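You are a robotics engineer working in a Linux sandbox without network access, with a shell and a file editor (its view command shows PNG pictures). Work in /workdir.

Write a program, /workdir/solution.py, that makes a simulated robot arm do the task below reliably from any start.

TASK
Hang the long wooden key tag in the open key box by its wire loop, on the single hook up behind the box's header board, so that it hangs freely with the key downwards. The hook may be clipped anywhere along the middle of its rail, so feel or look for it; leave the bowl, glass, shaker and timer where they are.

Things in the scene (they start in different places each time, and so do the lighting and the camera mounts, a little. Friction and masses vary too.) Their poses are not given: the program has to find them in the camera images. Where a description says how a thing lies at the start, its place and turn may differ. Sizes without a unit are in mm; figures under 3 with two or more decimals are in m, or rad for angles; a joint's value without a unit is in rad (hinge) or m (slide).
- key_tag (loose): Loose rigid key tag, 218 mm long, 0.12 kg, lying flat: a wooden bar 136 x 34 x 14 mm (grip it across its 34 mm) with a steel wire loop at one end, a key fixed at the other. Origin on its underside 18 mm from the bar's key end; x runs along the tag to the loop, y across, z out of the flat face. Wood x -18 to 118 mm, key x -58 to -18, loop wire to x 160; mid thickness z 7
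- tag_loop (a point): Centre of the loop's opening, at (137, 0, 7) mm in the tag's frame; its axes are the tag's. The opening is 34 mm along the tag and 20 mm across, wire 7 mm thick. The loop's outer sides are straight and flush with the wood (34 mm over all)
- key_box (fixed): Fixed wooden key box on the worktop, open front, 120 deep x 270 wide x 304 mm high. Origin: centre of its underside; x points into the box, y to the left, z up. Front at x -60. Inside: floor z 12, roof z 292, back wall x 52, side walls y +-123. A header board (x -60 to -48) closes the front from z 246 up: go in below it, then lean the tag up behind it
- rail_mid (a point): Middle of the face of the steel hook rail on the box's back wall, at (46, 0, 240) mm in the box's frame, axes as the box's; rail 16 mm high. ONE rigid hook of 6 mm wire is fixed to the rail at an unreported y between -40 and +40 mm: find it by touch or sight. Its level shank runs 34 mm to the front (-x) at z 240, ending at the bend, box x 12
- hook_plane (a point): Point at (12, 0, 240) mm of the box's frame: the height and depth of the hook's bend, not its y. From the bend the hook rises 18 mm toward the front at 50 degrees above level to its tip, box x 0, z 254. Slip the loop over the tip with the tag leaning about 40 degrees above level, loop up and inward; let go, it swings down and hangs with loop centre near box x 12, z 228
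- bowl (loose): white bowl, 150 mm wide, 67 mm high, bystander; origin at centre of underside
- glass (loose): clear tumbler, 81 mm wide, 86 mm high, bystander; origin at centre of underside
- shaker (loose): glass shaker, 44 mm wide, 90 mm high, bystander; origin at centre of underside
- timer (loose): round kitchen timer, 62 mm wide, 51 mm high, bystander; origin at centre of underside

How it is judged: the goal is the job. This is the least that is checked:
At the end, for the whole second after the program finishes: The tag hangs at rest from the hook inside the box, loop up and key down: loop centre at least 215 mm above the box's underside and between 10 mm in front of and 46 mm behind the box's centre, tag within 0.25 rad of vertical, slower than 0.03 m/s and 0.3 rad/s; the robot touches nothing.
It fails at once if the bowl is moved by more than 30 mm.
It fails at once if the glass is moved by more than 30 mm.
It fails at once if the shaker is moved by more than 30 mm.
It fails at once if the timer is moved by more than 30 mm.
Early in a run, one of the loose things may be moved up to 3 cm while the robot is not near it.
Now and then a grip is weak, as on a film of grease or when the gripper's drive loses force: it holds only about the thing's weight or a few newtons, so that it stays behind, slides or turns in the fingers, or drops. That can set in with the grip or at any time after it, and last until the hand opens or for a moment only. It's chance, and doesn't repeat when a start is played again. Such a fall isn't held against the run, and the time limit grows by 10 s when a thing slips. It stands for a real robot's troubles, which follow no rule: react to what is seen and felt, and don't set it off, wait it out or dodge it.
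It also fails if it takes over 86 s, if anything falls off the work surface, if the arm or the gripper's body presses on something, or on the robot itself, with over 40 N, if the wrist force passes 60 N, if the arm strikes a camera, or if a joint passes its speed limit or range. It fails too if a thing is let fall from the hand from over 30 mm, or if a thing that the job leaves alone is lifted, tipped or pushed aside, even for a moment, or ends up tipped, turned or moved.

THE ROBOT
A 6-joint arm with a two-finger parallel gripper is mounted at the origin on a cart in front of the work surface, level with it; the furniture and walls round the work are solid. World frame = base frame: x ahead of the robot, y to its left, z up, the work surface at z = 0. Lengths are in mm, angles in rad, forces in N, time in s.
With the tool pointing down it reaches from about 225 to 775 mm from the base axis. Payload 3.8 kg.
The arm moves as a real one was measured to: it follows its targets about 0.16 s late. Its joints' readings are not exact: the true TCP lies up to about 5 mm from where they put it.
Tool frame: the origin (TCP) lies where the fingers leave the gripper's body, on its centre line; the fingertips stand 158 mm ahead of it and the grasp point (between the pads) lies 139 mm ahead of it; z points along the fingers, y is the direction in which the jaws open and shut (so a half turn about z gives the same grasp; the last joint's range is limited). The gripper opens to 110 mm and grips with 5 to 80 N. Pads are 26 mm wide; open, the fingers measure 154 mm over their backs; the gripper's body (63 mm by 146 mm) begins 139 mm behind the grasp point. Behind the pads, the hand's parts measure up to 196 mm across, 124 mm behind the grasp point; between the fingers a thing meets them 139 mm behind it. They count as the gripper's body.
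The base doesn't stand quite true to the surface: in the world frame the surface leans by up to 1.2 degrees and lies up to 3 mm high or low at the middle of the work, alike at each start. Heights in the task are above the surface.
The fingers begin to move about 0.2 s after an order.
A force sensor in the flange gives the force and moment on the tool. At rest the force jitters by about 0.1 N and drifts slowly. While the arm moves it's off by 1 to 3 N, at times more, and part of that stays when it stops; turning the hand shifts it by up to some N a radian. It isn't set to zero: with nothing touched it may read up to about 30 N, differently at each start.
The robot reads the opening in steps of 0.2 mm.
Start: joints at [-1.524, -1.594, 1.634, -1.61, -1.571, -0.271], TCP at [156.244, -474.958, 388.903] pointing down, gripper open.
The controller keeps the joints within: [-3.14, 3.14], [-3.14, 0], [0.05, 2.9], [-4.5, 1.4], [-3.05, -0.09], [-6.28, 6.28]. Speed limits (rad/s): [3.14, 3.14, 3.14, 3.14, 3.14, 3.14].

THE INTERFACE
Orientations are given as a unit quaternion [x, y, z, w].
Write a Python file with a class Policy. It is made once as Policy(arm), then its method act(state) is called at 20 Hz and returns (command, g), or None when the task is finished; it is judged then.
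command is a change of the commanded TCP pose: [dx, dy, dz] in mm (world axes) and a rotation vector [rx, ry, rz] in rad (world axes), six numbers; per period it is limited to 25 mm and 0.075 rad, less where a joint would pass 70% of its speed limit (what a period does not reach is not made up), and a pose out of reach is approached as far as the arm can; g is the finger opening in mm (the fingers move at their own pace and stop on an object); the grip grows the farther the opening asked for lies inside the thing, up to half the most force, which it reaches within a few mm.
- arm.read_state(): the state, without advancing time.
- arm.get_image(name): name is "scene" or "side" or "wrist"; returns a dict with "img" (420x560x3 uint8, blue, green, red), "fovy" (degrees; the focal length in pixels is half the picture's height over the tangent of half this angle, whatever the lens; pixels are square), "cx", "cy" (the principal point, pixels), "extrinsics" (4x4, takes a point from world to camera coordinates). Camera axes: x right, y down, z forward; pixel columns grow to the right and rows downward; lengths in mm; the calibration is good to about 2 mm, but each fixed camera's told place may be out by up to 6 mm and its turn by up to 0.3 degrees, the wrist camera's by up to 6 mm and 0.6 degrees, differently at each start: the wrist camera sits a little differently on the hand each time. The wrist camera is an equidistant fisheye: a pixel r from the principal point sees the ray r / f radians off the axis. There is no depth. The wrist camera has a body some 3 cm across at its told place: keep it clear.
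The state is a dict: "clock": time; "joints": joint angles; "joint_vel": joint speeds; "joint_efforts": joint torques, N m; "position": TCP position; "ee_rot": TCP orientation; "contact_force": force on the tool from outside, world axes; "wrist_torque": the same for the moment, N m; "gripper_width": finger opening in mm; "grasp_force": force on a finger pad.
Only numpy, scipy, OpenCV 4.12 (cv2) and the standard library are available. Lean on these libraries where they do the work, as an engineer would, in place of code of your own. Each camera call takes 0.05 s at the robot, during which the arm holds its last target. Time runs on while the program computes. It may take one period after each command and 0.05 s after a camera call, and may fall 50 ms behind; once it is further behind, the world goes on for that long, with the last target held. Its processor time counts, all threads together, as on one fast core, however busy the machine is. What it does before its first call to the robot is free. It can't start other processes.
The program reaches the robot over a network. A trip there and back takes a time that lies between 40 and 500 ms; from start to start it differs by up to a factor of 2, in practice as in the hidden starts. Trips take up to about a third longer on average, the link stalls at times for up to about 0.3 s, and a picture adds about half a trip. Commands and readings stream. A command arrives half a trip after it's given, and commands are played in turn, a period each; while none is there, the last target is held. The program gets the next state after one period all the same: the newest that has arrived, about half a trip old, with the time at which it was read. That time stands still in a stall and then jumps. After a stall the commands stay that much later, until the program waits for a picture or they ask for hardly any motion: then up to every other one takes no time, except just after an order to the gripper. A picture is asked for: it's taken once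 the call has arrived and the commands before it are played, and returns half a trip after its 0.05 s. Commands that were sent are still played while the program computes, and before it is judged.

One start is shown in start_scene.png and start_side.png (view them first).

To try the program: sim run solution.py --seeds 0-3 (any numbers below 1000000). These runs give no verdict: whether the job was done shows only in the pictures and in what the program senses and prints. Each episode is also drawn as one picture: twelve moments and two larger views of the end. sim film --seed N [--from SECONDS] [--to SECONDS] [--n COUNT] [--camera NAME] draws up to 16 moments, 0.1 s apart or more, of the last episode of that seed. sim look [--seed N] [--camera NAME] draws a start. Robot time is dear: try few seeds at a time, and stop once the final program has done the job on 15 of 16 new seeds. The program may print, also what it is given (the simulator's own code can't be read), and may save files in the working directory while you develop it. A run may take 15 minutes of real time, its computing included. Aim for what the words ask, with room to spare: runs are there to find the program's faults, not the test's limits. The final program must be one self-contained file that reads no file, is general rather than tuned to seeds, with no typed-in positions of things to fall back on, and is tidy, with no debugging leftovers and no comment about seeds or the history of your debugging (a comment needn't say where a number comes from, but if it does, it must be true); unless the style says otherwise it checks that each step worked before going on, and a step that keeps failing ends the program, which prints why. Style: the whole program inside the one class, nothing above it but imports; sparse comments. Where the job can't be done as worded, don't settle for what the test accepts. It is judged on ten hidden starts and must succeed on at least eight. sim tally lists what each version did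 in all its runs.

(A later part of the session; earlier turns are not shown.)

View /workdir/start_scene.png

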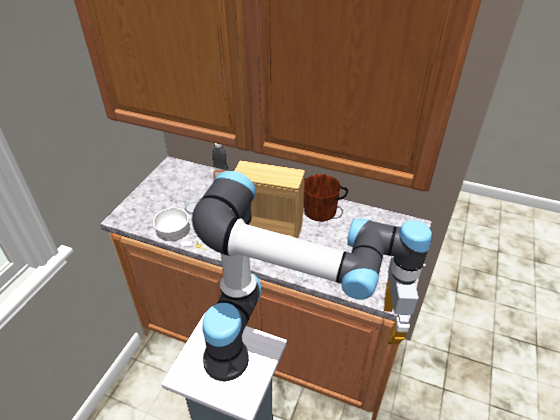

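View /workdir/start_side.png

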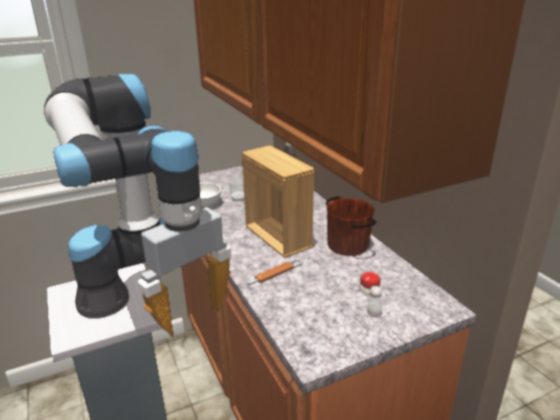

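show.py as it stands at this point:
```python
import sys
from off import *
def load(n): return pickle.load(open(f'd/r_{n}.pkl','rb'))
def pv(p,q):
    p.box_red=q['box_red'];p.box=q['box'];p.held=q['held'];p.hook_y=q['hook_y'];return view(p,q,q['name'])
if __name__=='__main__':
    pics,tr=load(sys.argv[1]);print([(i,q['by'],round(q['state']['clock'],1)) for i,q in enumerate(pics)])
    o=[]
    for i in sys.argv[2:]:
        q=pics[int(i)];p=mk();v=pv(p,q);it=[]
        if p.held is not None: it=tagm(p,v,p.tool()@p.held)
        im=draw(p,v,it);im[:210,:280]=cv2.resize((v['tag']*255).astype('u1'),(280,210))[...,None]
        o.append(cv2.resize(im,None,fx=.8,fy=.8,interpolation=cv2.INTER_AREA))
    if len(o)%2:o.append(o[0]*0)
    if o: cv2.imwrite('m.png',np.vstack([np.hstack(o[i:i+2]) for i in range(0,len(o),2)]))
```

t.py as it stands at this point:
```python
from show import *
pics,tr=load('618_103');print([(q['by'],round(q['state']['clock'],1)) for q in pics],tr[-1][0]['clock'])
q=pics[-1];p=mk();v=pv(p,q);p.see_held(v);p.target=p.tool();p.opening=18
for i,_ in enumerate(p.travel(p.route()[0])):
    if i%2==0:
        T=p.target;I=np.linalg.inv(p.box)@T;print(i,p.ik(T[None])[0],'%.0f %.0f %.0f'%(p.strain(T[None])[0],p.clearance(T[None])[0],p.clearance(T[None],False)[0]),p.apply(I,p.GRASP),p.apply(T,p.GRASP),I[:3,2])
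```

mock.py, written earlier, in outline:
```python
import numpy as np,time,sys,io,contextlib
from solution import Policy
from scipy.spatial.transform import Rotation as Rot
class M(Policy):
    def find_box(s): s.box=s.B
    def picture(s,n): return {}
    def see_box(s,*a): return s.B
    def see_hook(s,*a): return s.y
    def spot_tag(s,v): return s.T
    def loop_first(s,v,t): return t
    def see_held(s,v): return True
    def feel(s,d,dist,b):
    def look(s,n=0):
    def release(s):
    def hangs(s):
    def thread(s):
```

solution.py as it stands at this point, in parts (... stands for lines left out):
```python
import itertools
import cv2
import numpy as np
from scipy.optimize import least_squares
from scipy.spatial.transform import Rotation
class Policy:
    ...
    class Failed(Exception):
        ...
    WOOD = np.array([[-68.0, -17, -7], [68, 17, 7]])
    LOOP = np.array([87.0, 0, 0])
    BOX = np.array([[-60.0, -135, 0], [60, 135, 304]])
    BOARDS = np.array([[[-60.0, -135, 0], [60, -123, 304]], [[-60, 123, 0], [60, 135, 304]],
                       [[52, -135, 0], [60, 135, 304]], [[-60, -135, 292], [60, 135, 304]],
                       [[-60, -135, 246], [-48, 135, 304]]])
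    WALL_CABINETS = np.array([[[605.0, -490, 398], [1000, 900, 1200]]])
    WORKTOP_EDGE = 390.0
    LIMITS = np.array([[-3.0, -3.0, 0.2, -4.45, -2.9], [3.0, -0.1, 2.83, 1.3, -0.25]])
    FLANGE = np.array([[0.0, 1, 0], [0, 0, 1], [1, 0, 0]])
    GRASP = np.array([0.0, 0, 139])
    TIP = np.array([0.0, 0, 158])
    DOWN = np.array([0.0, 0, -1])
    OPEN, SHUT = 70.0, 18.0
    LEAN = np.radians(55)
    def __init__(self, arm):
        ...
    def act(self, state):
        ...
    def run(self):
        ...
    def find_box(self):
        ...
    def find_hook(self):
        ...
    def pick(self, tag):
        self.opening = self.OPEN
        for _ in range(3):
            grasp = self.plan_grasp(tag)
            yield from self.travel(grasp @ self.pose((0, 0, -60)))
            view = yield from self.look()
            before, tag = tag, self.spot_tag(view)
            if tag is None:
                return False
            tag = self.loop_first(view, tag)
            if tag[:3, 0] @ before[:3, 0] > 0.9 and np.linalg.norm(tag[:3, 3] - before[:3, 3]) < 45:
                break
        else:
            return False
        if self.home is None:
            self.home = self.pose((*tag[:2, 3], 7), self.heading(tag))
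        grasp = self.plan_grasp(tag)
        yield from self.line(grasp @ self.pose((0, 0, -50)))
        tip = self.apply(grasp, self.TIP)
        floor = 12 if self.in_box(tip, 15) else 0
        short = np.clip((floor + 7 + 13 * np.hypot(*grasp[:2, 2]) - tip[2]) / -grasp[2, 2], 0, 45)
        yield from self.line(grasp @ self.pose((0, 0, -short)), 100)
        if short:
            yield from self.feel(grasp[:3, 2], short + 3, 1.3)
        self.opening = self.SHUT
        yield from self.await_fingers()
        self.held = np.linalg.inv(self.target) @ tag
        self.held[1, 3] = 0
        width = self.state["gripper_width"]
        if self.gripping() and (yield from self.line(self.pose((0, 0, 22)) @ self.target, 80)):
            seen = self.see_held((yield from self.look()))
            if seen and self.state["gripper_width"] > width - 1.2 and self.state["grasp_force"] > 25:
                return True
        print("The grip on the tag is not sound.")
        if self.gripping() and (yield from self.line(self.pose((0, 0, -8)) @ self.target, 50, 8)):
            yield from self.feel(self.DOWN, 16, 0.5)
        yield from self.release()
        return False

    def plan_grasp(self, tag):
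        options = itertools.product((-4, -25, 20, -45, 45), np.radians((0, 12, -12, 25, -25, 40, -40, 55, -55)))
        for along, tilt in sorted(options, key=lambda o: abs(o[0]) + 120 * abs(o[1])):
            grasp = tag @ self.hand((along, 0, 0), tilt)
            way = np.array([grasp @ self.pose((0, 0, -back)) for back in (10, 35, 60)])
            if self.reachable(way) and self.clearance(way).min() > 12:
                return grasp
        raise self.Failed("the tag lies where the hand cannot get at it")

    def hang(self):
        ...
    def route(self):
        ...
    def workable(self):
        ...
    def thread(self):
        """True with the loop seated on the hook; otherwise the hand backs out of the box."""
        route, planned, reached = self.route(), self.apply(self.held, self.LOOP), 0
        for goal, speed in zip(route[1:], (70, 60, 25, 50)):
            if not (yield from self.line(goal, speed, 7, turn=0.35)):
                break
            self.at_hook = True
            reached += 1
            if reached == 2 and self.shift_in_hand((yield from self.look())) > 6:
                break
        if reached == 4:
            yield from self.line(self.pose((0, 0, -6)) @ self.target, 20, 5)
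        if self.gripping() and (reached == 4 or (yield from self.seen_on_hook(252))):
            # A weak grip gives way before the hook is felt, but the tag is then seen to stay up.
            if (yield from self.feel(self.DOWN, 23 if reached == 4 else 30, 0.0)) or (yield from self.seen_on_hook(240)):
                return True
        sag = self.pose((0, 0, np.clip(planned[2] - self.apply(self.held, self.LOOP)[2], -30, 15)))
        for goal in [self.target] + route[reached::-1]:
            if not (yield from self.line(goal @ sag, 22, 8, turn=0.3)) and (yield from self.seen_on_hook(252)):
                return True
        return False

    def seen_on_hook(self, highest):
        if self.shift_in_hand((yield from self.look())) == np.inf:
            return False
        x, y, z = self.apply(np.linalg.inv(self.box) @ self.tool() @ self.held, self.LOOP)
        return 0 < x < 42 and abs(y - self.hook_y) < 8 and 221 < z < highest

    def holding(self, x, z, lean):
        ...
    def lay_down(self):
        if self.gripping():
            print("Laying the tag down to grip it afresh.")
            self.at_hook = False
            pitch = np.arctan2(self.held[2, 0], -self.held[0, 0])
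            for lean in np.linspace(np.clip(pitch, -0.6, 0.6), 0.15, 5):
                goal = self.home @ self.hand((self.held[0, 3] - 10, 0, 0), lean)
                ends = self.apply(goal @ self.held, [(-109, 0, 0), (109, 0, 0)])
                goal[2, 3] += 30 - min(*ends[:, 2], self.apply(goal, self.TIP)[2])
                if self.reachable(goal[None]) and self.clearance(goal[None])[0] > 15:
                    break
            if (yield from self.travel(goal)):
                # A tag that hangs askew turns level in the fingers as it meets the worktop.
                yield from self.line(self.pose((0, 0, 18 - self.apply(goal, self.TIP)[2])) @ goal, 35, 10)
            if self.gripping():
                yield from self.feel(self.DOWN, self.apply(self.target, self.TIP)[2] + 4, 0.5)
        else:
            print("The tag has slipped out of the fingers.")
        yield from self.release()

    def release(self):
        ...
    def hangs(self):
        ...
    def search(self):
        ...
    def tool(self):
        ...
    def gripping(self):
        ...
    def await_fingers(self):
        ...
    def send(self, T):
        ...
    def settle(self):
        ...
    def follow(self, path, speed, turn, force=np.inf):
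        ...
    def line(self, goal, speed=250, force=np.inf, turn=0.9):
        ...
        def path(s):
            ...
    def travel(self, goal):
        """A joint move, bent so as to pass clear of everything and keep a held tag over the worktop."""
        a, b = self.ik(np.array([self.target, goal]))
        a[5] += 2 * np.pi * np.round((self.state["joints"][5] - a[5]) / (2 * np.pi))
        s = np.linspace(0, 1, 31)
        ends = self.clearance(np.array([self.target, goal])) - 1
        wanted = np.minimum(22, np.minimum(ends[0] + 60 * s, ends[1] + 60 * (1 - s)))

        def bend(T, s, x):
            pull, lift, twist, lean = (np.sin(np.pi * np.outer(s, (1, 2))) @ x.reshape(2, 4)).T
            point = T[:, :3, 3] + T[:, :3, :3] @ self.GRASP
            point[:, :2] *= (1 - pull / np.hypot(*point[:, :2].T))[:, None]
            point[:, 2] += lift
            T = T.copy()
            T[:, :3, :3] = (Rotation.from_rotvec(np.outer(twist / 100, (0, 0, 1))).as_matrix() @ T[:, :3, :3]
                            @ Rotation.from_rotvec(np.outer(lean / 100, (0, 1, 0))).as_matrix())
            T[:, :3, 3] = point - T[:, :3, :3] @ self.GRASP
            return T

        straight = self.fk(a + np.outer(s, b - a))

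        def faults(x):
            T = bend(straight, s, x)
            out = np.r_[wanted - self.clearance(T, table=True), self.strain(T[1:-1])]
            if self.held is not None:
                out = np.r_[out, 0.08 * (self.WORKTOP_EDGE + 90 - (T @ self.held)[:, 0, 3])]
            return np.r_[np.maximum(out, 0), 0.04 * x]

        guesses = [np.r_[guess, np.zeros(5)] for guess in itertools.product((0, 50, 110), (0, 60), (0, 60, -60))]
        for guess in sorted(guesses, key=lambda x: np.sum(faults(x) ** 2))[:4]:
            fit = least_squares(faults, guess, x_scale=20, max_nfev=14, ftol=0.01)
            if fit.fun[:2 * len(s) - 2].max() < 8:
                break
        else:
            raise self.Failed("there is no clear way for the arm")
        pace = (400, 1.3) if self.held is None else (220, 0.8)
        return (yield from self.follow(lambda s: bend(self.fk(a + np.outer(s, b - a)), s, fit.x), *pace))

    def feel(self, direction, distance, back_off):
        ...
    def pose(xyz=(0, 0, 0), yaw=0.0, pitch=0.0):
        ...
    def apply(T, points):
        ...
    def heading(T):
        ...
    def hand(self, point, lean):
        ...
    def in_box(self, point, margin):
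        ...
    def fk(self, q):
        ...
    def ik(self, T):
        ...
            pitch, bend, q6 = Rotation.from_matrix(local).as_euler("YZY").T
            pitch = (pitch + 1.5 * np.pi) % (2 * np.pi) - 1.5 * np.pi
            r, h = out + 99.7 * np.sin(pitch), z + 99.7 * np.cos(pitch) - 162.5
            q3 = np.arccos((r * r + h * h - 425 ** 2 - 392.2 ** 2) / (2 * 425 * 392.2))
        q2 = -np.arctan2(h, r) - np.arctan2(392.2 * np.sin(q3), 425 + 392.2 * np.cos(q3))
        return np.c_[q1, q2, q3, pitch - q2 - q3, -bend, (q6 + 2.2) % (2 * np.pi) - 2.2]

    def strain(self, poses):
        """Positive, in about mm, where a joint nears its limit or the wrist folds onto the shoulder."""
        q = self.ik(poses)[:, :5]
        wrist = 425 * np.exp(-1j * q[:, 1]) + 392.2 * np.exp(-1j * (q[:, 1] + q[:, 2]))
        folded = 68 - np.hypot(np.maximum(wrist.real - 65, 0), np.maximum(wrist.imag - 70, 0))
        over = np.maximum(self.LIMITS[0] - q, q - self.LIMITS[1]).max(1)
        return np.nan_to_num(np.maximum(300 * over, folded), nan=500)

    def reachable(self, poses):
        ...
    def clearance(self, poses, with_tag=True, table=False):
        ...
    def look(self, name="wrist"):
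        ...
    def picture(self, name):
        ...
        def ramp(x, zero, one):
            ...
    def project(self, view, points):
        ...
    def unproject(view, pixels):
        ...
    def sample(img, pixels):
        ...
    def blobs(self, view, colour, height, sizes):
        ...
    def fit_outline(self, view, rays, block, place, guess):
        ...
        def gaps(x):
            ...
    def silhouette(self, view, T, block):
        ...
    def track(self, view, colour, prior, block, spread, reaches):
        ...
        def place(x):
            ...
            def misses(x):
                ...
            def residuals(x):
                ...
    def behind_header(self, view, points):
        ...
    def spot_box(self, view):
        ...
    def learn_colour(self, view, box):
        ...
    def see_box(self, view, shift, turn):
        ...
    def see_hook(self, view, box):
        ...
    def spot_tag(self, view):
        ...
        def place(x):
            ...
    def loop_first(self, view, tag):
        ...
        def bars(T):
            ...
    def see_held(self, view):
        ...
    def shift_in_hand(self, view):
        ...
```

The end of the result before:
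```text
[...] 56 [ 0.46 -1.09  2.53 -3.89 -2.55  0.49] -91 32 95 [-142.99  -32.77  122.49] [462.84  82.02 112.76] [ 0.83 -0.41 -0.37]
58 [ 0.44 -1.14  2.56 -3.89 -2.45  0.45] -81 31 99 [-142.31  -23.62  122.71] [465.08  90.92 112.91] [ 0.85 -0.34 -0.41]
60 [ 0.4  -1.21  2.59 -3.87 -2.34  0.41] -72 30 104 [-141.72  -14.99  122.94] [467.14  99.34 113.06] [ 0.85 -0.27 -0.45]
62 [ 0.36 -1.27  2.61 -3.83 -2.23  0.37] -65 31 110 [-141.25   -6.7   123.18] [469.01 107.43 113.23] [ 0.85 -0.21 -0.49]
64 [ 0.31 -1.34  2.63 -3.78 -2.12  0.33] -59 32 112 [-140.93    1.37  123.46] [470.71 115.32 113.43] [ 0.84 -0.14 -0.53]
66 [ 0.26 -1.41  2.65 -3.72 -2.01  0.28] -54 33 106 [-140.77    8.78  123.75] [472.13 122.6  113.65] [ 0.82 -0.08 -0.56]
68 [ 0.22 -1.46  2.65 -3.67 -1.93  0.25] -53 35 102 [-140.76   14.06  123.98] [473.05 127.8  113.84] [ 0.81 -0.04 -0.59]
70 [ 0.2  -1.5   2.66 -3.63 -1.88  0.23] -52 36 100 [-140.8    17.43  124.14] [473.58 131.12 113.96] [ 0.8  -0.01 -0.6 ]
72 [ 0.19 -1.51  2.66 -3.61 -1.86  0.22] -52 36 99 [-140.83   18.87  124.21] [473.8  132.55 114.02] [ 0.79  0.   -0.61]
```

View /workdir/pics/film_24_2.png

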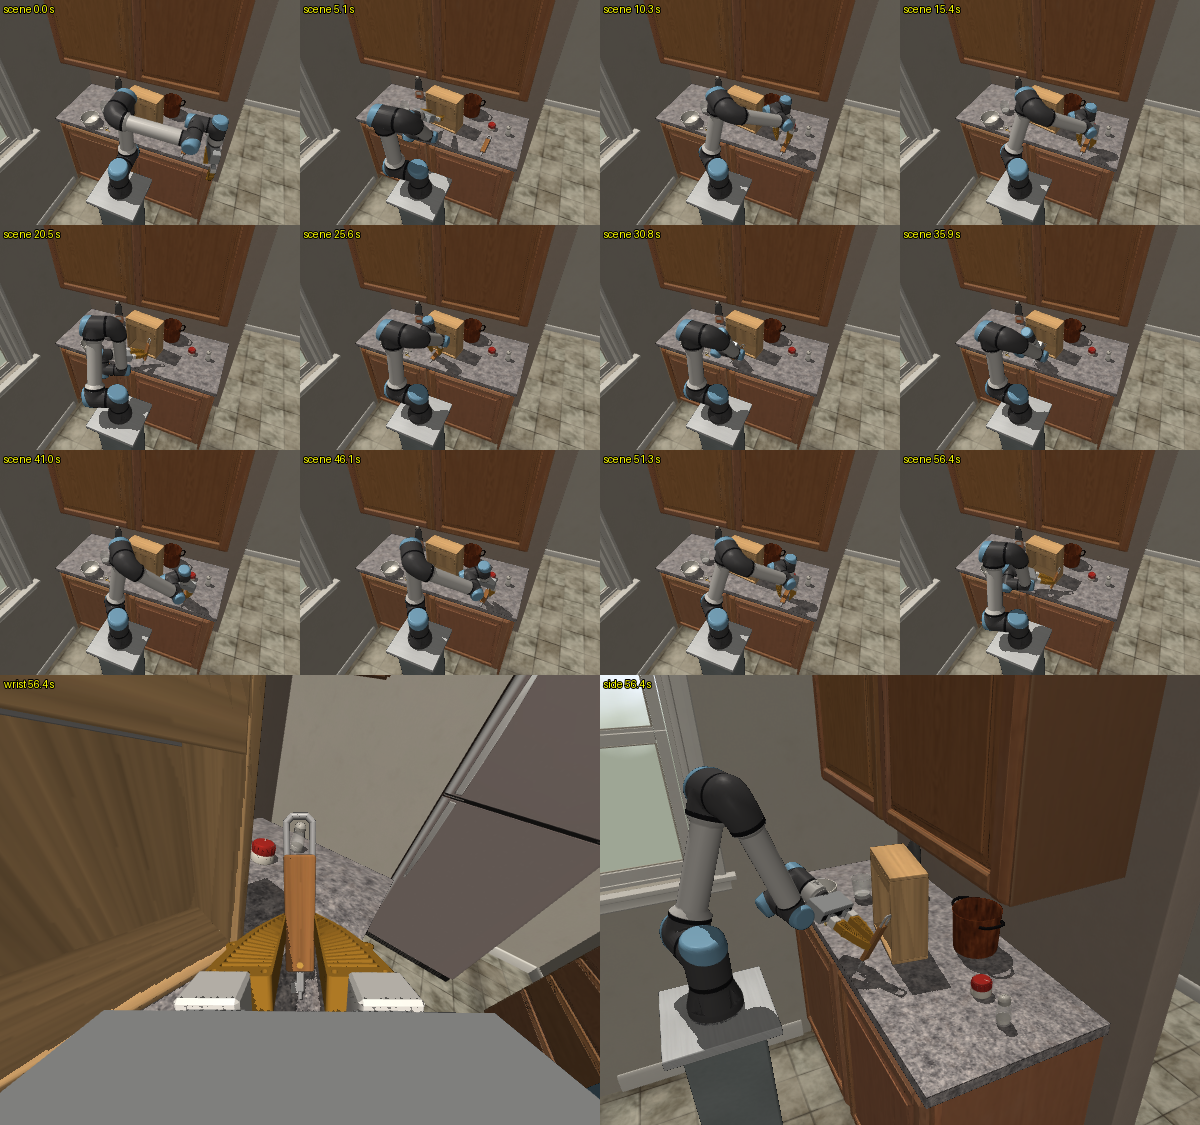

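```bash
cd /workdir; python3 - <<'E'
s=open('solution.py').read()
def rep(a,b):
    global s
    assert s.count(a)==1,a
    s=s.replace(a,b)
a=s.index('    def strain(self'); b=s.index('    # Sight')
s=s[:a]+'''    def balls(self, poses, with_tag):
        """Centres, for each pose, and radii of balls round the hand and held tag; the last three are the wrist."""
        jaw = max(self.opening, 34) / 2
        balls = [(0, side * (jaw + y), z, r) for side in (-1, 1)
                 for y, z, r in ((4, 150, 11), (6, 128, 14), (9, 100, 17), (13, 70, 21), (18, 40, 25), (20, 15, 27))]
        balls += [(0, y, z, 38) for y in (-48, 0, 48) for z in (-20, -50)] + [(-75, 0, -64, 24)]
        if with_tag and self.held is not None:
            balls += [(*self.apply(self.held, (x, 0, 0)), 17) for x in range(-96, 97, 24)]
        balls = np.array(balls + [(0, 0, z, 48) for z in (-100, -150, -205)])
        return balls[:, :3] @ poses[:, :3, :3].transpose(0, 2, 1) + poses[:, None, :3, 3], balls[:, 3]

    def strain(self, poses):
        """Positive, in about mm, where a joint nears its limit or the arm comes close to itself."""
        q = self.ik(poses)[:, :5]
        over = 300 * np.maximum(self.LIMITS[0] - q, q - self.LIMITS[1]).max(1)
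        # Complex numbers are places in the arm's plane: outward and upward from the shoulder.
        elbow = 425 * np.exp(-1j * q[:, 1:2])
        wrist = elbow + 392.2 * np.exp(-1j * (q[:, 1:2] + q[:, 2:3]))
        folded = 68 - np.hypot(np.maximum(wrist.real - 65, 0), np.maximum(wrist.imag - 70, 0))
        points, radii = self.balls(poses, False)
        turned = (points[:, :-3, 0] + 1j * points[:, :-3, 1]) * np.exp(-1j * q[:, :1])
        place = turned.real + 1j * (points[:, :-3, 2] - 162.5)
        strains = [over, folded[:, 0]]
        for a, b, aside, radius in ((0, elbow, 138, 55), (elbow, wrist, 7, 43)):
            nearest = a + (b - a) * np.clip(((place - a) / (b - a)).real, 0, 1)
            strains.append(14 - (np.hypot(np.abs(place - nearest), turned.imag - aside) - radii[:-3] - radius).min(1))
        return np.nan_to_num(np.max(strains, axis=0), nan=500)

    def reachable(self, poses):
        return self.strain(poses).max() <= 0

    def clearance(self, poses, with_tag=True, table=False):
        """For each hand pose, the least distance of hand, wrist and held tag from what is solid."""
        points, radii = self.balls(poses, with_tag)
        in_box = self.apply(np.linalg.inv(self.box), points)
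        gaps = [np.linalg.norm(np.maximum(0, np.maximum(lo - p, p - hi)), axis=-1) - radii
                for p, solids in ((in_box, self.BOARDS), (points, self.WALL_CABINETS)) for lo, hi in solids]
        if table:
            height = points[..., 2] - radii
            gaps.append(height + 27 - min(height[0].min(), height[-1].min(), 40))
        return np.min(gaps, axis=(0, 2))

'''+s[b:]
rep("[[-3.0, -3.0, 0.2, -4.45, -2.9], [3.0, -0.1, 2.83, 1.3, -0.25]]","[[-3.0, -3.0, 0.2, -4.45, -2.5], [3.0, -0.1, 2.83, 1.3, -0.4]]")
open('solution.py','w').write(s)
E
cat > t.py <<'E'
from show import *
import glob
p=mk();p.LIMITS=np.array([[-9]*5,[9]*5])
for f in sorted(glob.glob('d/r_*')):
    pics,tr=pickle.load(open(f,'rb'));S=[]
    for st,T,o in tr: p.opening=o;S.append(p.strain(T[None])[0])
    i=np.argmax(S);print(f,'%.0f'%S[i],tr[i][0]['clock'],p.ik(tr[i][1][None])[0],min(t[0]['joints'][4] for t in tr))
p.opening=18
for q in [[0.09,-1.4,2.46,-3.11,-2.43,0.68],[0.16,-1.34,2.45,-3.15,-2.53,0.75],[0.23,-1.27,2.45,-3.17,-2.63,0.83],[0.29,-1.2,2.44,-3.19,-2.73,0.9],[0.36,-1.13,2.43,-3.22,-2.81,0.96],[0.42,-1.06,2.42,-3.32,-2.88,0.96],[0.46,-1.,2.42,-3.49,-2.9,0.86],[ 0.48,-0.97,2.42,-3.66,-2.87,0.74]]: print(q[4],p.strain(p.fk(np.array([q]))))
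E
python3 t.py
```

```text
d/r_618_103.pkl 16 19.825 [ 0.34 -1.1   2.56 -3.84 -2.61  0.48] -2.609232
d/r_618_161.pkl 23 29.2667 [ 0.46 -0.97  2.54 -4.14 -2.59  0.33] -2.5746480000000003
d/r_623_191.pkl 0 31.5417 [-0.57 -1.65  2.78 -3.32 -0.82 -1.09] -2.215656
d/r_627_182.pkl 0 50.075 [-0.38 -1.7   2.77 -3.43 -1.08 -0.5 ] -1.604592
d/r_627_94.pkl -20 18.375 [-1.25 -1.91  2.7  -2.5  -0.63 -1.68] -1.967088
d/r_628_113.pkl 0 21.275 [-0.14 -1.37  2.82 -4.09 -1.64  0.03] -2.158548
d/r_630_171.pkl 0 20.55 [-0.56 -1.84  2.75 -3.13 -1.   -0.91] -2.028336
d/r_631_71.pkl -0 30.2667 [-0.22 -1.38  2.82 -4.05 -1.62  0.03] -1.7925
d/r_635_110.pkl -9 18.9583 [-0.29 -1.83  2.73 -3.25 -1.35 -0.24] -1.753344
-2.43 [4.08]
-2.53 [12.78]
-2.63 [20.69]
-2.73 [27.31]
-2.81 [31.64]
-2.88 [33.49]
-2.9 [34.12]
-2.87 [34.68]
```

```bash
cd /workdir; python3 - <<'E'
s=open('solution.py').read()
a=s.index('        if reached == 4:\n            yield'); b=s.index('    def seen_on_hook(')
s=s[:a]+'''        if reached == 4:
            yield from self.line(self.pose((0, 0, -6)) @ self.target, 20, 5)
        if self.gripping() and (reached == 4 or (yield from self.seen_on_hook(252))) and (yield from self.seat()):
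            return True
        sag = self.pose((0, 0, np.clip(planned[2] - self.apply(self.held, self.LOOP)[2], -30, 15)))
        for goal, speed in [(self.target, 22)] + list(zip(route, (70, 35, 22, 35, 35)))[reached::-1]:
            caught = not (yield from self.line(goal @ sag, speed, 8, turn=0.3))
            if caught and (yield from self.seen_on_hook(252)) and (yield from self.seat()):
                return True
        return False

    def seat(self):
        """Lowers the loop onto the hook. A weak grip gives way unfelt, but the tag is then seen to stay up."""
        z = self.apply(np.linalg.inv(self.box) @ self.target @ self.held, self.LOOP)[2]
        return (yield from self.feel(self.DOWN, max(z - 214, 8), 0.0)) or (yield from self.seen_on_hook(240))

'''+s[b:]
s=s.replace("return 0 < x < 42","return 3 < x < 42")
open('solution.py','w').write(s)
E
cat > m2.py <<'E'
from mock import *
import sys
rg=np.random.default_rng(int(sys.argv[1]));P=Policy.pose
for i in range(40):
    b=rg.uniform((598,55,-.28),(650,205,.28));t=rg.uniform((475,-370,-.8),(560,-130,.7));y=rg.choice([-40,40,rg.uniform(-40,40)])
    print(go(P((b[0],b[1],0),b[2]),P((t[0],t[1],7),t[2]),y),b,t,'%.0f'%y)
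E
(for i in 1 2 3; do python3 m2.py $i > o$i.txt & done; python3 mock.py > o0.txt; wait); cat o1.txt o2.txt o3.txt | grep -v "[0-9] The tag hangs"; cat o[123].txt | awk '{t=substr($1,2)+0;c=substr($2,4)+0;x=substr($5,5)+0;if(t>T)T=t;if(C==""||c<C)C=c;if(X==""||x<X)X=x;if($7>S)S=$7;if(L==""||$12<L)L=$12}END{print NR,"T",T,"clr",C,"comx",X,"strain",S,"lean",L}'; grep -c hangs o0.txt; grep Giv o0.txt
```

```text
0 T  clr  comx  strain  lean 
0
Traceback (most recent call last):
  File "/workdir/m2.py", line 6, in <module>
    print(go(P((b[0],b[1],0),b[2]),P((t[0],t[1],7),t[2]),y),b,t,'%.0f'%y)
          ~~^^^^^^^^^^^^^^^^^^^^^^^^^^^^^^^^^^^^^^^^^^^^^^^
  File "/workdir/mock.py", line 33, in go
    with contextlib.redirect_stdout(f): r=p.act(dict(position=X[:3,3].copy(),ee_rot=Rot.from_matrix(X[:3,:3]).as_quat(),joints=q,contact_force=np.zeros(3),gripper_width=w,grasp_force=40))
                                          ~~~~~^^^^^^^^^^^^^^^^^^^^^^^^^^^^^^^^^^^^^^^^^^^^^^^^^^^^^^^^^^^^^^^^^^^^^^^^^^^^^^^^^^^^^^^^^^^^^^^^^^^^^^^^^^^^^^^^^^^^^^^^^^^^^^^^^^^^^^^^^^^^
  File "/workdir/solution.py", line 43, in act
    return next(self.steps), self.opening
           ~~~~^^^^^^^^^^^^
  File "/workdir/solution.py", line 61, in run
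    if (yield from self.pick(tag)):
        ^^^^^^^^^^^^^^^^^^^^^^^^^
  File "/workdir/solution.py", line 119, in pick
    yield from self.await_fingers()
  File "/workdir/solution.py", line 286, in await_fingers
    widths[self.state["clock"]] = width = self.state["gripper_width"]
           ~~~~~~~~~~^^^^^^^^^
KeyError: 'clock'
Traceback (most recent call last):
  File "/workdir/mock.py", line 51, in <module>
    print(k,u,'x%.0f'%T2[0,3],go(B,P((t[0],t[1],7),t[2]),y,T2))
                              ~~^^^^^^^^^^^^^^^^^^^^^^^^^^^^^^
  File "/workdir/mock.py", line 33, in go
    with contextlib.redirect_stdout(f): r=p.act(dict(position=X[:3,3].copy(),ee_rot=Rot.from_matrix(X[:3,:3]).as_quat(),joints=q,contact_force=np.zeros(3),gripper_width=w,grasp_force=40))
                                          ~~~~~^^^^^^^^^^^^^^^^^^^^^^^^^^^^^^^^^^^^^^^^^^^^^^^^^^^^^^^^^^^^^^^^^^^^^^^^^^^^^^^^^^^^^^^^^^^^^^^^^^^^^^^^^^^^^^^^^^^^^^^^^^^^^^^^^^^^^^^^^^^^
  File "/workdir/solution.py", line 43, in act
    return next(self.steps), self.opening
           ~~~~^^^^^^^^^^^^
  File "/workdir/solution.py", line 61, in run
    if (yield from self.pick(tag)):
        ^^^^^^^^^^^^^^^^^^^^^^^^^
  File "/workdir/solution.py", line 119, in pick
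    yield from self.await_fingers()
  File "/workdir/solution.py", line 286, in await_fingers
    widths[self.state["clock"]] = width = self.state["gripper_width"]
           ~~~~~~~~~~^^^^^^^^^
KeyError: 'clock'
Traceback (most recent call last):
  File "/workdir/m2.py", line 6, in <module>
    print(go(P((b[0],b[1],0),b[2]),P((t[0],t[1],7),t[2]),y),b,t,'%.0f'%y)
          ~~^^^^^^^^^^^^^^^^^^^^^^^^^^^^^^^^^^^^^^^^^^^^^^^
  File "/workdir/mock.py", line 33, in go
    with contextlib.redirect_stdout(f): r=p.act(dict(position=X[:3,3].copy(),ee_rot=Rot.from_matrix(X[:3,:3]).as_quat(),joints=q,contact_force=np.zeros(3),gripper_width=w,grasp_force=40))
                                          ~~~~~^^^^^^^^^^^^^^^^^^^^^^^^^^^^^^^^^^^^^^^^^^^^^^^^^^^^^^^^^^^^^^^^^^^^^^^^^^^^^^^^^^^^^^^^^^^^^^^^^^^^^^^^^^^^^^^^^^^^^^^^^^^^^^^^^^^^^^^^^^^^
  File "/workdir/solution.py", line 43, in act
    return next(self.steps), self.opening
           ~~~~^^^^^^^^^^^^
  File "/workdir/solution.py", line 61, in run
    if (yield from self.pick(tag)):
        ^^^^^^^^^^^^^^^^^^^^^^^^^
  File "/workdir/solution.py", line 119, in pick
    yield from self.await_fingers()
  File "/workdir/solution.py", line 286, in await_fingers
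    widths[self.state["clock"]] = width = self.state["gripper_width"]
           ~~~~~~~~~~^^^^^^^^^
KeyError: 'clock'
Traceback (most recent call last):
  File "/workdir/m2.py", line 6, in <module>
    print(go(P((b[0],b[1],0),b[2]),P((t[0],t[1],7),t[2]),y),b,t,'%.0f'%y)
          ~~^^^^^^^^^^^^^^^^^^^^^^^^^^^^^^^^^^^^^^^^^^^^^^^
  File "/workdir/mock.py", line 33, in go
    with contextlib.redirect_stdout(f): r=p.act(dict(position=X[:3,3].copy(),ee_rot=Rot.from_matrix(X[:3,:3]).as_quat(),joints=q,contact_force=np.zeros(3),gripper_width=w,grasp_force=40))
                                          ~~~~~^^^^^^^^^^^^^^^^^^^^^^^^^^^^^^^^^^^^^^^^^^^^^^^^^^^^^^^^^^^^^^^^^^^^^^^^^^^^^^^^^^^^^^^^^^^^^^^^^^^^^^^^^^^^^^^^^^^^^^^^^^^^^^^^^^^^^^^^^^^^
  File "/workdir/solution.py", line 43, in act
    return next(self.steps), self.opening
           ~~~~^^^^^^^^^^^^
  File "/workdir/solution.py", line 61, in run
    if (yield from self.pick(tag)):
        ^^^^^^^^^^^^^^^^^^^^^^^^^
  File "/workdir/solution.py", line 119, in pick
    yield from self.await_fingers()
  File "/workdir/solution.py", line 286, in await_fingers
    widths[self.state["clock"]] = width = self.state["gripper_width"]
           ~~~~~~~~~~^^^^^^^^^
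KeyError: 'clock'
```

```bash
cd /workdir; export OMP_NUM_THREADS=1 OPENBLAS_NUM_THREADS=1; sed -i 's/grasp_force=40))/grasp_force=40,clock=n*.05))/' mock.py; cat > mk.sh <<'E'
export OMP_NUM_THREADS=1 OPENBLAS_NUM_THREADS=1
(for i in 1 2 3; do python3 m2.py $i > o$i.txt & done; python3 mock.py > o0.txt; wait); cat o1.txt o2.txt o3.txt | grep -v "[0-9] The tag hangs"; cat o[123].txt | grep "hangs" | awk '{t=substr($1,2)+0;c=substr($2,4)+0;x=substr($5,5)+0;if(t>T)T=t;if(C==""||c<C)C=c;if(X==""||x<X)X=x;if($7>S)S=$7;if(L==""||$12<L)L=$12}END{print NR,"T",T,"clr",C,"comx",X,"strain",S,"lean",L}'; grep -c hangs o0.txt; grep Giv o0.txt
E
bash mk.sh; sort o[123].txt | tail -8
```

```text
T66.3 clr16 dq0.084 dr0.064 comx527 strain -9 q6 3.0 z3 lean 0 Laying the tag|Laying the tag|Laying the tag|Laying the tag|Laying the tag|Laying the tag|Giving up: the tag is still not on the hook after six picks| [612.25  56.06   0.08] [ 536.19 -169.46   -0.38] -23
T13.8 clr22 dq0.084 dr0.065 comx526 strain -23 q6 3.1 z0 lean 0 Giving up: there is no clear way for the arm| [606.85  78.04  -0.04] [ 525.79 -132.64    0.65] 39
T35.4 clr12 dq0.083 dr0.064 comx458 strain 0 q6 3.0 z0 lean 75 Laying the tag|The tag hangs | [626.22  80.21   0.07] [ 551.66 -158.17   -0.6 ] -40
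118 T 35.4 clr 12 comx 399 strain 2 lean 70
58
2 [-101.66   39.49    1.38    0.  ] x521 T16.6 clr24 dq0.085 dr0.065 comx487 strain -11 q6 2.9 z0 lean 0 Giving up: the tag lies where the hand cannot get at it|
2 [-91.99  27.91  -1.52   0.  ] x520 T18.3 clr22 dq0.085 dr0.064 comx476 strain -10 q6 3.2 z0 lean 0 Giving up: the tag lies where the hand cannot get at it|
T29.1 clr20 dq0.086 dr0.064 comx459 strain 2 q6 3.7 z0 lean 78 The tag hangs | [599.12 178.93  -0.25] [ 482.9  -138.84    0.33] -40
T29.2 clr16 dq0.085 dr0.066 comx423 strain -0 q6 3.3 z0 lean 77 The tag hangs | [625.99  56.34  -0.24] [ 510.33 -166.65   -0.44] 14
T29.5 clr21 dq0.085 dr0.065 comx399 strain -4 q6 3.5 z0 lean 75 The tag hangs | [607.37 100.07  -0.25] [ 539.22 -282.67    0.18] -23
T29.8 clr20 dq0.085 dr0.065 comx429 strain 0 q6 3.4 z0 lean 78 The tag hangs | [611.39 120.86  -0.16] [ 550.95 -297.48    0.62] 40
T30.6 clr15 dq0.085 dr0.065 comx423 strain -4 q6 3.2 z0 lean 75 The tag hangs | [610.77 144.83  -0.04] [ 494.67 -354.31   -0.55] -11
T30.8 clr21 dq0.084 dr0.065 comx436 strain -1 q6 3.6 z0 lean 80 The tag hangs | [636.32 187.33  -0.22] [ 491.64 -354.23    0.44] 37
T35.4 clr12 dq0.083 dr0.064 comx458 strain 0 q6 3.0 z0 lean 75 Laying the tag|The tag hangs | [626.22  80.21   0.07] [ 551.66 -158.17   -0.6 ] -40
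T66.3 clr16 dq0.084 dr0.064 comx527 strain -9 q6 3.0 z3 lean 0 Laying the tag|Laying the tag|Laying the tag|Laying the tag|Laying the tag|Laying the tag|Giving up: the tag is still not on the hook after six picks| [612.25  56.06   0.08] [ 536.19 -169.46   -0.38] -23
/workdir/solution.py:465: RuntimeWarning: invalid value encountered in divide
  nearest = a + (b - a) * np.clip(((place - a) / (b - a)).real, 0, 1)
/workdir/solution.py:465: RuntimeWarning: invalid value encountered in divide
  nearest = a + (b - a) * np.clip(((place - a) / (b - a)).real, 0, 1)
/workdir/solution.py:465: RuntimeWarning: invalid value encountered in divide
  nearest = a + (b - a) * np.clip(((place - a) / (b - a)).real, 0, 1)
/workdir/solution.py:465: RuntimeWarning: invalid value encountered in divide
  nearest = a + (b - a) * np.clip(((place - a) / (b - a)).real, 0, 1)
```

```bash
cd /workdir; python3 - <<'E'
s=open('solution.py').read()
def rep(a,b):
    global s
    assert s.count(a)==1,a
    s=s.replace(a,b)
rep("np.clip(((place - a) / (b - a)).real, 0, 1)","np.clip(((place - a) * np.conj(b - a)).real / np.abs(b - a) ** 2, 0, 1)")
rep("self.home = self.pose((*tag[:2, 3], 7), self.heading(tag))","self.home = self.pose((min(tag[0, 3], self.WORKTOP_EDGE + 105), tag[1, 3], 7), self.heading(tag))")
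rep("goal = self.home @ self.hand((self.held[0, 3] - 10, 0, 0), lean)","goal = self.home @ self.hand((self.held[0, 3], 0, 0), lean)")
rep("))[:4]:","))[:12]:")
open('solution.py','w').write(s)
E
bash mk.sh;  sort -k5.5n o[123].txt | head -8
```

```text
T36.0 clr16 dq0.084 dr0.064 comx475 strain 0 q6 3.0 z0 lean 72 Laying the tag|The tag hangs | [612.25  56.06   0.08] [ 536.19 -169.46   -0.38] -23
T35.0 clr16 dq0.083 dr0.064 comx466 strain 0 q6 3.0 z0 lean 75 Laying the tag|The tag hangs | [626.22  80.21   0.07] [ 551.66 -158.17   -0.6 ] -40
120 T 36 clr 13 comx 399 strain 2 lean 70
58
2 [-101.66   39.49    1.38    0.  ] x521 T16.6 clr24 dq0.085 dr0.065 comx487 strain -11 q6 2.9 z0 lean 0 Giving up: the tag lies where the hand cannot get at it|
2 [-91.99  27.91  -1.52   0.  ] x520 T18.3 clr22 dq0.085 dr0.064 comx476 strain -10 q6 3.2 z0 lean 0 Giving up: the tag lies where the hand cannot get at it|
T25.1 clr22 dq0.084 dr0.064 comx498 strain -5 q6 3.0 z0 lean 78 The tag hangs | [639.04 164.17   0.23] [ 497.98 -198.45   -0.44] -40
T25.2 clr22 dq0.084 dr0.064 comx486 strain -8 q6 3.0 z0 lean 75 The tag hangs | [647.08  91.7    0.08] [ 505.61 -202.64   -0.67] -2
T25.2 clr22 dq0.084 dr0.064 comx505 strain -7 q6 3.0 z0 lean 77 The tag hangs | [648.15 151.86   0.25] [ 504.7  -188.75   -0.7 ] -40
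T25.2 clr26 dq0.084 dr0.064 comx491 strain -7 q6 2.9 z0 lean 78 The tag hangs | [641.43 112.76   0.27] [ 525.33 -186.19   -0.19] -24
T25.2 clr30 dq0.085 dr0.063 comx491 strain -3 q6 2.9 z0 lean 78 The tag hangs | [638.33 102.72   0.24] [ 515.03 -203.5    -0.64] -32
T25.3 clr22 dq0.084 dr0.065 comx451 strain 0 q6 3.1 z0 lean 73 The tag hangs | [623.75  73.81  -0.01] [ 520.58 -184.21   -0.21] -40
T25.4 clr21 dq0.084 dr0.064 comx436 strain 0 q6 3.1 z0 lean 72 The tag hangs | [605.69  86.48  -0.03] [ 500.7  -222.8    -0.37] -40
T25.4 clr21 dq0.085 dr0.065 comx466 strain -1 q6 3.1 z0 lean 75 The tag hangs | [638.8   56.92  -0.11] [ 475.83 -171.41   -0.63] -35
```

```bash
cd /workdir; python3 - <<'E'
s=open('solution.py').read()
def rep(a,b):
    global s
    assert s.count(a)==1,a
    s=s.replace(a,b)
rep('''self.state["grasp_force"] > 25:
                return True
''','''self.state["grasp_force"] > 25:
                yield from self.tip_up()
                return True
''')
rep('''    def plan_grasp(self''','''    def tip_up(self):
        """Raises the loop above its neighbours before the tag is swung round."""
        if self.clearance(self.target[None], en_route=True)[0] < 22:
            for lift, lean in ((50, 0.35), (70, 0.0)):
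                goal = self.pose((0, 0, lift)) @ self.target @ self.pose(self.GRASP, pitch=-lean) @ self.pose(-self.GRASP)
                if self.reachable(goal[None]) and self.clearance(goal[None])[0] > 10:
                    return (yield from self.line(goal, 120, turn=0.7))

    def plan_grasp(self''')
rep("with_tag=True, table=False","with_tag=True, en_route=False")
rep("self.clearance(T, table=True)","self.clearance(T, en_route=True)")
rep("ends = self.clearance(np.array([self.target, goal])) - 1","ends = self.clearance(np.array([self.target, goal]), en_route=True) - 1")
rep('''        if table:
            height = points[..., 2] - radii
            gaps.append(height + 27 - min(height[0].min(), height[-1].min(), 40))
''','''        if en_route:
            height = points[..., 2] - radii
            gaps.append(height + 27 - min(height[0].min(), height[-1].min(), 40))
            # Beside the box, keep to the front of the worktop or above the things that stand on it.
            outside = np.max([self.WORKTOP_EDGE + 215 - points[..., 0], points[..., 2] - 90, 200 - np.abs(in_box[..., 1])], axis=0)
            gaps.append(outside - radii)
''')
open('solution.py','w').write(s)
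E
bash mk.sh; sim run dev.py --seeds 8-9 | cut -c1-190; sim run dev.py --seeds 20-23 | cut -c1-190
```

```text
T37.9 clr16 dq0.084 dr0.064 comx475 strain -0 q6 3.0 z0 lean 72 Laying the tag|The tag hangs | [612.25  56.06   0.08] [ 536.19 -169.46   -0.38] -23
T37.5 clr16 dq0.083 dr0.064 comx477 strain 0 q6 3.0 z0 lean 75 Laying the tag|The tag hangs | [626.22  80.21   0.07] [ 551.66 -158.17   -0.6 ] -40
120 T 37.9 clr 7 comx 425 strain 2 lean 70
58
2 [-101.66   39.49    1.38    0.  ] x521 T17.1 clr24 dq0.085 dr0.065 comx487 strain -11 q6 2.9 z0 lean 0 Giving up: the tag lies where the hand cannot get at it|
2 [-91.99  27.91  -1.52   0.  ] x520 T18.4 clr22 dq0.085 dr0.064 comx463 strain -1 q6 3.2 z0 lean 0 Giving up: the tag lies where the hand cannot get at it|
seed 8: ran (47.03 s, 0.92 s of it while the program computed)
  peaks (forces smoothed over 0.04 s; joint_speed as a share of its limit): {'wrist_N': 15.44, 'joint_speed': 0.54}
  printed:
      0.2 name 619_183 [619.4 183.3   0.    5.7] [1.0, 0.0]
      0.7 spot side [ 467.7 -387.1   68.4  -58.6  -30.6   -9.5] [0.57, 0.84, 0.9, 0.9, 0.91, 0.5, 0.51, 0.55, 0.55, 0.28, 0.32, 0.16, 0.0, 0.0, 0.18]
      4.4 box [617.  186.6  -1.8   6.7  -0.7  -0.1] 1.0
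      6.1 box [615.7 186.2  -1.5   6.7  -0.7  -0.3] 0.89
      6.1 hook -8.576782056546696
     10.2 spot wrist None []
     10.5 spot wrist None []
     10.8 spot side [ 600.4 -118.    11.6   72.9   -1.1    0.1] [0.62, 0.72, 0.73, 0.73, 0.73, 0.68, 0.7, 0.7, 0.7, 0.73, 0.0, 0.13, 0.0, 0.32, 0.22, 0.27, 0.23, 0.26, 0.16, 0.0]
     10.8 search side [ 600.4 -118.    11.6   72.9   -1.1    0.1] [0.62, 0.72, 0.73, 0.73, 0.73, 0.68, 0.7, 0.7, 0.7, 0.73, 0.0, 0.13, 0.0, 0.32, 0.22, 0.27, 0.23, 0.26, 0.16, 0.0]
     14.3 spot wrist None []
     14.6 spot wrist None []
     14.9 spot side [ 521.3 -320.1    1.5   -8.5    6.7   -9.4] [0.84, 0.98, 1.0, 1.0, 0.95]
     14.9 search side [ 521.3 -320.1    1.5   -8.5    6.7   -9.4] [0.84, 0.98, 1.0, 1.0, 0.95]
     17.5 tag [ 510.4 -318.3    1.2  -18.5    1.2   -0.4] [1.0]
     21.8 feel True 6.0 of 28.0 peak 14.9 tipz 1.3
     24.0 held True loop [-90.6   2.3 152.5] ang [ 0.2 -1.7  0.1] inbox [ -83.8 -523.6   26.4] [0.96] w31.6 f40
     28.5 held True loop [-90.6   2.4 151.2] ang [ 0.3 -2.2  0.2] inbox [-73.   -8.5 186.6] [0.88] w31.6 f40
     28.5 box [613.5 187.8  -6.1   6.1  -0.6  -0.6] 0.93
     31.4 held True loop [-88.7   2.2 150.8] ang [ 0.2 -2.9 -0. ] inbox [-14.5  -8.8 263.5] [1.0] w31.6 f40
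     38.3 feel True 9.8 of 21.3 peak 7.4 tipz 132.5
     38.3 thread True [1.4, 1.8, 1.7, 2.0, 2.0] lean 73
     45.6 hangs True 14 [0.87]
    The tag hangs on the hook.
seed 9: ran (40.08 s, 0.43 s of it while the program computed)
  peaks (forces smoothed over 0.04 s; joint_speed as a share of its limit): {'wrist_N': 14.97, 'joint_speed': 0.53}
  printed:
      0.2 name 631_103 [631.1 102.9   0.    5.5] [1.0]
      0.5 spot side [ 535.1 -348.9   37.1   25.3   16.6  -13.8] [0.38, 0.8, 0.88, 0.88, 0.88, 0.26, 0.15, 0.18, 0.15, 0.3, 0.33, 0.23, 0.24, 0.26, 0.0]
      3.8 box [633.2  92.3  -2.6   6.5  -0.3  -0.4] 0.98
      5.5 box [632.1  91.8  -1.6   6.4  -0.4  -0.6] 0.87
      5.5 hook 32.85995809713888
     10.5 tag [ 564.7 -324.5    2.4    3.6    1.    -0.5] [0.95]
     12.1 tag [ 563.1 -322.8    5.3    4.1    0.3   -0. ] [1.0]
     15.9 feel True 5.1 of 23.6 peak 15.2 tipz 2.0
     18.0 held True loop [-112.1   -0.8  157.4] ang [ 0.8  1.6 -0. ] inbox [ -27.4 -408.8   21.6] [0.98] w31.6 f40
     22.4 held True loop [-112.4   -0.9  153.3] ang [ 0.8  0.  -0.1] inbox [-74.9  32.7 188.7] [1.0] w31.6 f40
     22.7 held True loop [-112.4   -0.8  153.2] ang [ 0.8 -0.  -0.1] inbox [-75.   32.9 188.8] [1.0] w31.6 f40
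     22.7 box [635.   86.3  -1.4   6.2  -1.   -0.7] 0.89
     25.5 held True loop [-110.8   -0.9  151. ] ang [ 0.8 -1.9 -0.1] inbox [-15.8  32.8 264.6] [1.0] w31.6 f40
     31.9 feel True 8.9 of 22.3 peak 8.8 tipz 118.6
     31.9 thread True [2.0, 2.1, 1.0, 1.6, 1.4] lean 71
     38.6 hangs True 14 [0.87]
    The tag hangs on the hook.
seed 8 drawn, picture: /workdir/pics/film_26_8.png
seed 9 drawn, picture: /workdir/pics/film_26_9.png
2 run
seed 20: ran (56.75 s, 0.21 s of it while the program computed)
  peaks (forces smoothed over 0.04 s; joint_speed as a share of its limit): {'wrist_N': 47.73, 'joint_speed': 0.53}
  printed:
      0.3 name 620_122 [619.8 121.6   0.    0.4] [1.0]
      0.6 spot side [ 574.6 -186.7    5.2   20.9    2.6   -0.2] [1.0]
      4.1 box [613.7 112.9  -0.2   0.6  -0.6  -0.6] 0.97
      5.9 box [612.8 112.7  -0.6   0.4  -1.   -0.7] 0.85
      5.9 hook -33.87385140651446
     11.0 tag [ 566.5 -212.3    4.5   16.     0.7   -0.3] [1.0]
     15.2 feel True 7.4 of 27.1 peak 12.9 tipz 2.3
     17.4 held True loop [-89.7   0.5 173.5] ang [ 0.2 12.   0.1] inbox [  36.  -301.    22.8] [0.98] w31.6 f40
    Laying the tag down to grip it afresh.
     25.1 feel True 15.8 of 22.0 peak 43.1 tipz 2.2
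     27.6 search wrist [ 497.5 -211.2    4.8   16.1   -0.1   -0. ] [1.0]
     29.1 tag [ 496.9 -211.5    4.1   16.2   -0.6    0. ] [0.99]
     33.3 feel True 7.2 of 25.1 peak 17.8 tipz -0.0
     35.8 held True loop [-91.1   0.1 151.9] ang [-0.1 -0.6 -0.1] inbox [ -33.9 -299.9   26.5] [0.94] w31.6 f40
     39.4 held True loop [-91.1  -0.1 151.1] ang [-0.1 -1.  -0.1] inbox [-72.6 -34.  186.3] [0.85] w31.6 f40
     39.4 box [611.  114.8  -3.1   0.7  -0.3  -0.4] 0.92
     42.2 held True loop [-91.1  -0.  152.3] ang [-0.1 -0.4 -0.3] inbox [-12.1 -33.8 264. ] [1.0] w31.6 f40
     49.4 feel True 10.7 of 22.6 peak 9.3 tipz 134.7
     49.4 thread True [1.8, 2.1, 2.5, 1.9, 1.7] lean 72
     55.3 hangs True 9 [0.84]
    The tag hangs on the hook.
seed 21: ran (45.11 s, 0.46 s of it while the program computed)
  peaks (forces smoothed over 0.04 s; joint_speed as a share of its limit): {'wrist_N': 18.07, 'joint_speed': 0.54}
  printed:
      0.3 name 627_133 [627.  133.3   0.  -10.4] [1.0]
      0.9 spot side [ 469.5 -303.    52.6  -58.2  -20.4  -12. ] [0.73, 0.96, 0.9, 0.87, 0.9]
      4.9 box [630.5 134.8  -4.3  -9.2  -0.5  -0.3] 0.96
      6.8 box [629.9 133.9  -3.9  -9.1  -0.8  -0.5] 0.88
      6.8 hook 38.440642402043345
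     11.3 spot wrist None []
     11.7 spot wrist None []
     12.1 spot side [ 515.7 -274.1    3.8  -28.7    0.5   -0.4] [0.9]
     12.1 search side [ 515.7 -274.1    3.8  -28.7    0.5   -0.4] [0.9]
     14.0 tag [ 517.8 -275.1    3.7  -32.1   -0.7   -0. ] [1.0]
     18.2 feel True 6.2 of 25.5 peak 17.5 tipz 0.9
     20.5 held True loop [-90.6  -0.2 153.2] ang [ 0.1 -0.7  0.1] inbox [  34.1 -455.7   28.5] [0.84] w31.6 f40
     25.4 held True loop [-90.9  -0.3 152.4] ang [ 0.1 -0.9  0.2] inbox [-72.5  38.3 186.5] [0.87] w31.6 f40
     25.4 box [631.6 130.6  -2.1  -9.7  -1.   -0.9] 0.93
     28.6 held True loop [-89.7  -0.1 153.2] ang [ 0.2 -1.2  0. ] inbox [-13.1  38.7 263.3] [1.0] w31.6 f40
     36.1 feel True 9.4 of 21.7 peak 7.7 tipz 134.5
     36.1 thread True [1.2, 1.9, 1.6, 2.4, 0.9] lean 80
     43.6 hangs True 11 [0.98]
    The tag hangs on the hook.
seed 22: ran (59.95 s, 0.3 s of it while the program computed)
  peaks (forces smoothed over 0.04 s; joint_speed as a share of its limit): {'wrist_N': 40.23, 'joint_speed': 0.53}
  printed:
      0.2 name 617_84 [616.8  83.6   0.    2.9] [0.0, 1.0]
      0.8 spot side [ 574.6 -249.5    4.8   26.8    2.8   -0.2] [0.6, 0.38, 0.62, 0.38, 0.61, 0.9, 0.32, 0.4, 0.29, 0.16, 0.3]
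      4.2 box [620.   78.4  -3.1   3.7  -0.2  -0.6] 0.97
      6.5 box [619.   77.5  -1.    3.6  -0.5  -0.8] 0.87
      6.5 hook 38.499380043848284
     11.7 tag [ 584.9 -274.7    1.1   22.5    0.5   -0.3] [0.99]
     15.9 feel True 6.3 of 30.6 peak 12.0 tipz 3.4
     18.3 held True loop [-89.2  -0.1 178.1] ang [ 0.4 11.8  0.1] inbox [  26.3 -321.6   19.5] [1.0] w31.6 f40
    Laying the tag down to grip it afresh.
     26.2 feel True 15.0 of 22.0 peak 33.7 tipz 3.0
     28.6 search wrist [ 499.4 -273.6    0.7   22.9   -0.    -0. ] [1.0]
     30.3 tag [ 497.3 -274.5   -0.3   22.9   -0.8    0. ] [0.99]
     34.4 feel True 6.4 of 29.6 peak 16.3 tipz 0.8
     36.7 held True loop [-90.4  -0.4 157.6] ang [ 0.2 -0.6 -0.1] inbox [ -61.7 -315.7   21.2] [0.83] w31.6 f40
     40.9 held True loop [-90.8  -0.3 155.3] ang [ 0.3 -1.2 -0.1] inbox [-73.5  38.6 187.5] [0.84] w31.6 f40
     40.9 box [618.   75.6  -5.9   3.5  -0.9  -0.9] 0.93
     43.9 held True loop [-89.7  -0.3 155.7] ang [ 0.3 -1.7 -0.4] inbox [-13.4  38.5 263.6] [1.0] w31.6 f40
     51.2 feel True 10.1 of 21.9 peak 9.4 tipz 133.2
     51.2 thread True [2.0, 2.4, 1.9, 2.3, 1.4] lean 72
     58.5 hangs True 11 [0.88]
    The tag hangs on the hook.
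seed 23: ran (41.79 s, 0.23 s of it while the program computed)
  peaks (forces smoothed over 0.04 s; joint_speed as a share of its limit): {'wrist_N': 18.96, 'joint_speed': 0.54}
  printed:
      0.2 name 625_144 [625.2 144.3   0.   -9.2] [1.0]
      0.5 spot side [ 524.5 -173.5    4.4   14.3    2.4   -0.2] [1.0]
      4.1 box [627.6 139.5   2.1  -8.9  -0.7  -0.3] 1.0
      5.7 box [626.  139.6   1.2  -8.9  -1.1  -0.4] 0.88
      5.7 hook 27.978965025234462
     10.8 tag [ 531.1 -203.7    6.2    9.     0.6   -0.4] [1.0]
     15.1 feel True 6.9 of 23.0 peak 19.0 tipz 0.3
     17.2 held True loop [-90.8  -0.  149.3] ang [ 0.3 -1.1 -0.1] inbox [  42.1 -327.4   25.7] [0.84] w31.6 f40
     22.1 held True loop [-90.6   0.1 147.5] ang [ 0.3 -1.9 -0.1] inbox [-73.7  28.1 186.7] [0.84] w31.6 f40
     22.1 box [622.3 137.1  -3.6  -9.3  -0.5  -0.6] 0.93
     25.1 held True loop [-89.8  -0.2 148.2] ang [ 0.2 -1.5 -0.1] inbox [-12.9  27.7 263.5] [1.0] w31.6 f40
     32.4 feel True 11.7 of 22.1 peak 5.8 tipz 130.7
     32.4 thread True [1.8, 1.7, 1.5, 1.9, 1.7] lean 79
     40.4 hangs True 16 [0.88]
    The tag hangs on the hook.
seed 20 drawn, picture: /workdir/pics/film_30_20.png
seed 21 drawn, picture: /workdir/pics/film_30_21.png
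seed 22 drawn, picture: /workdir/pics/film_30_22.png
seed 23 drawn, picture: /workdir/pics/film_30_23.png
4 run
```

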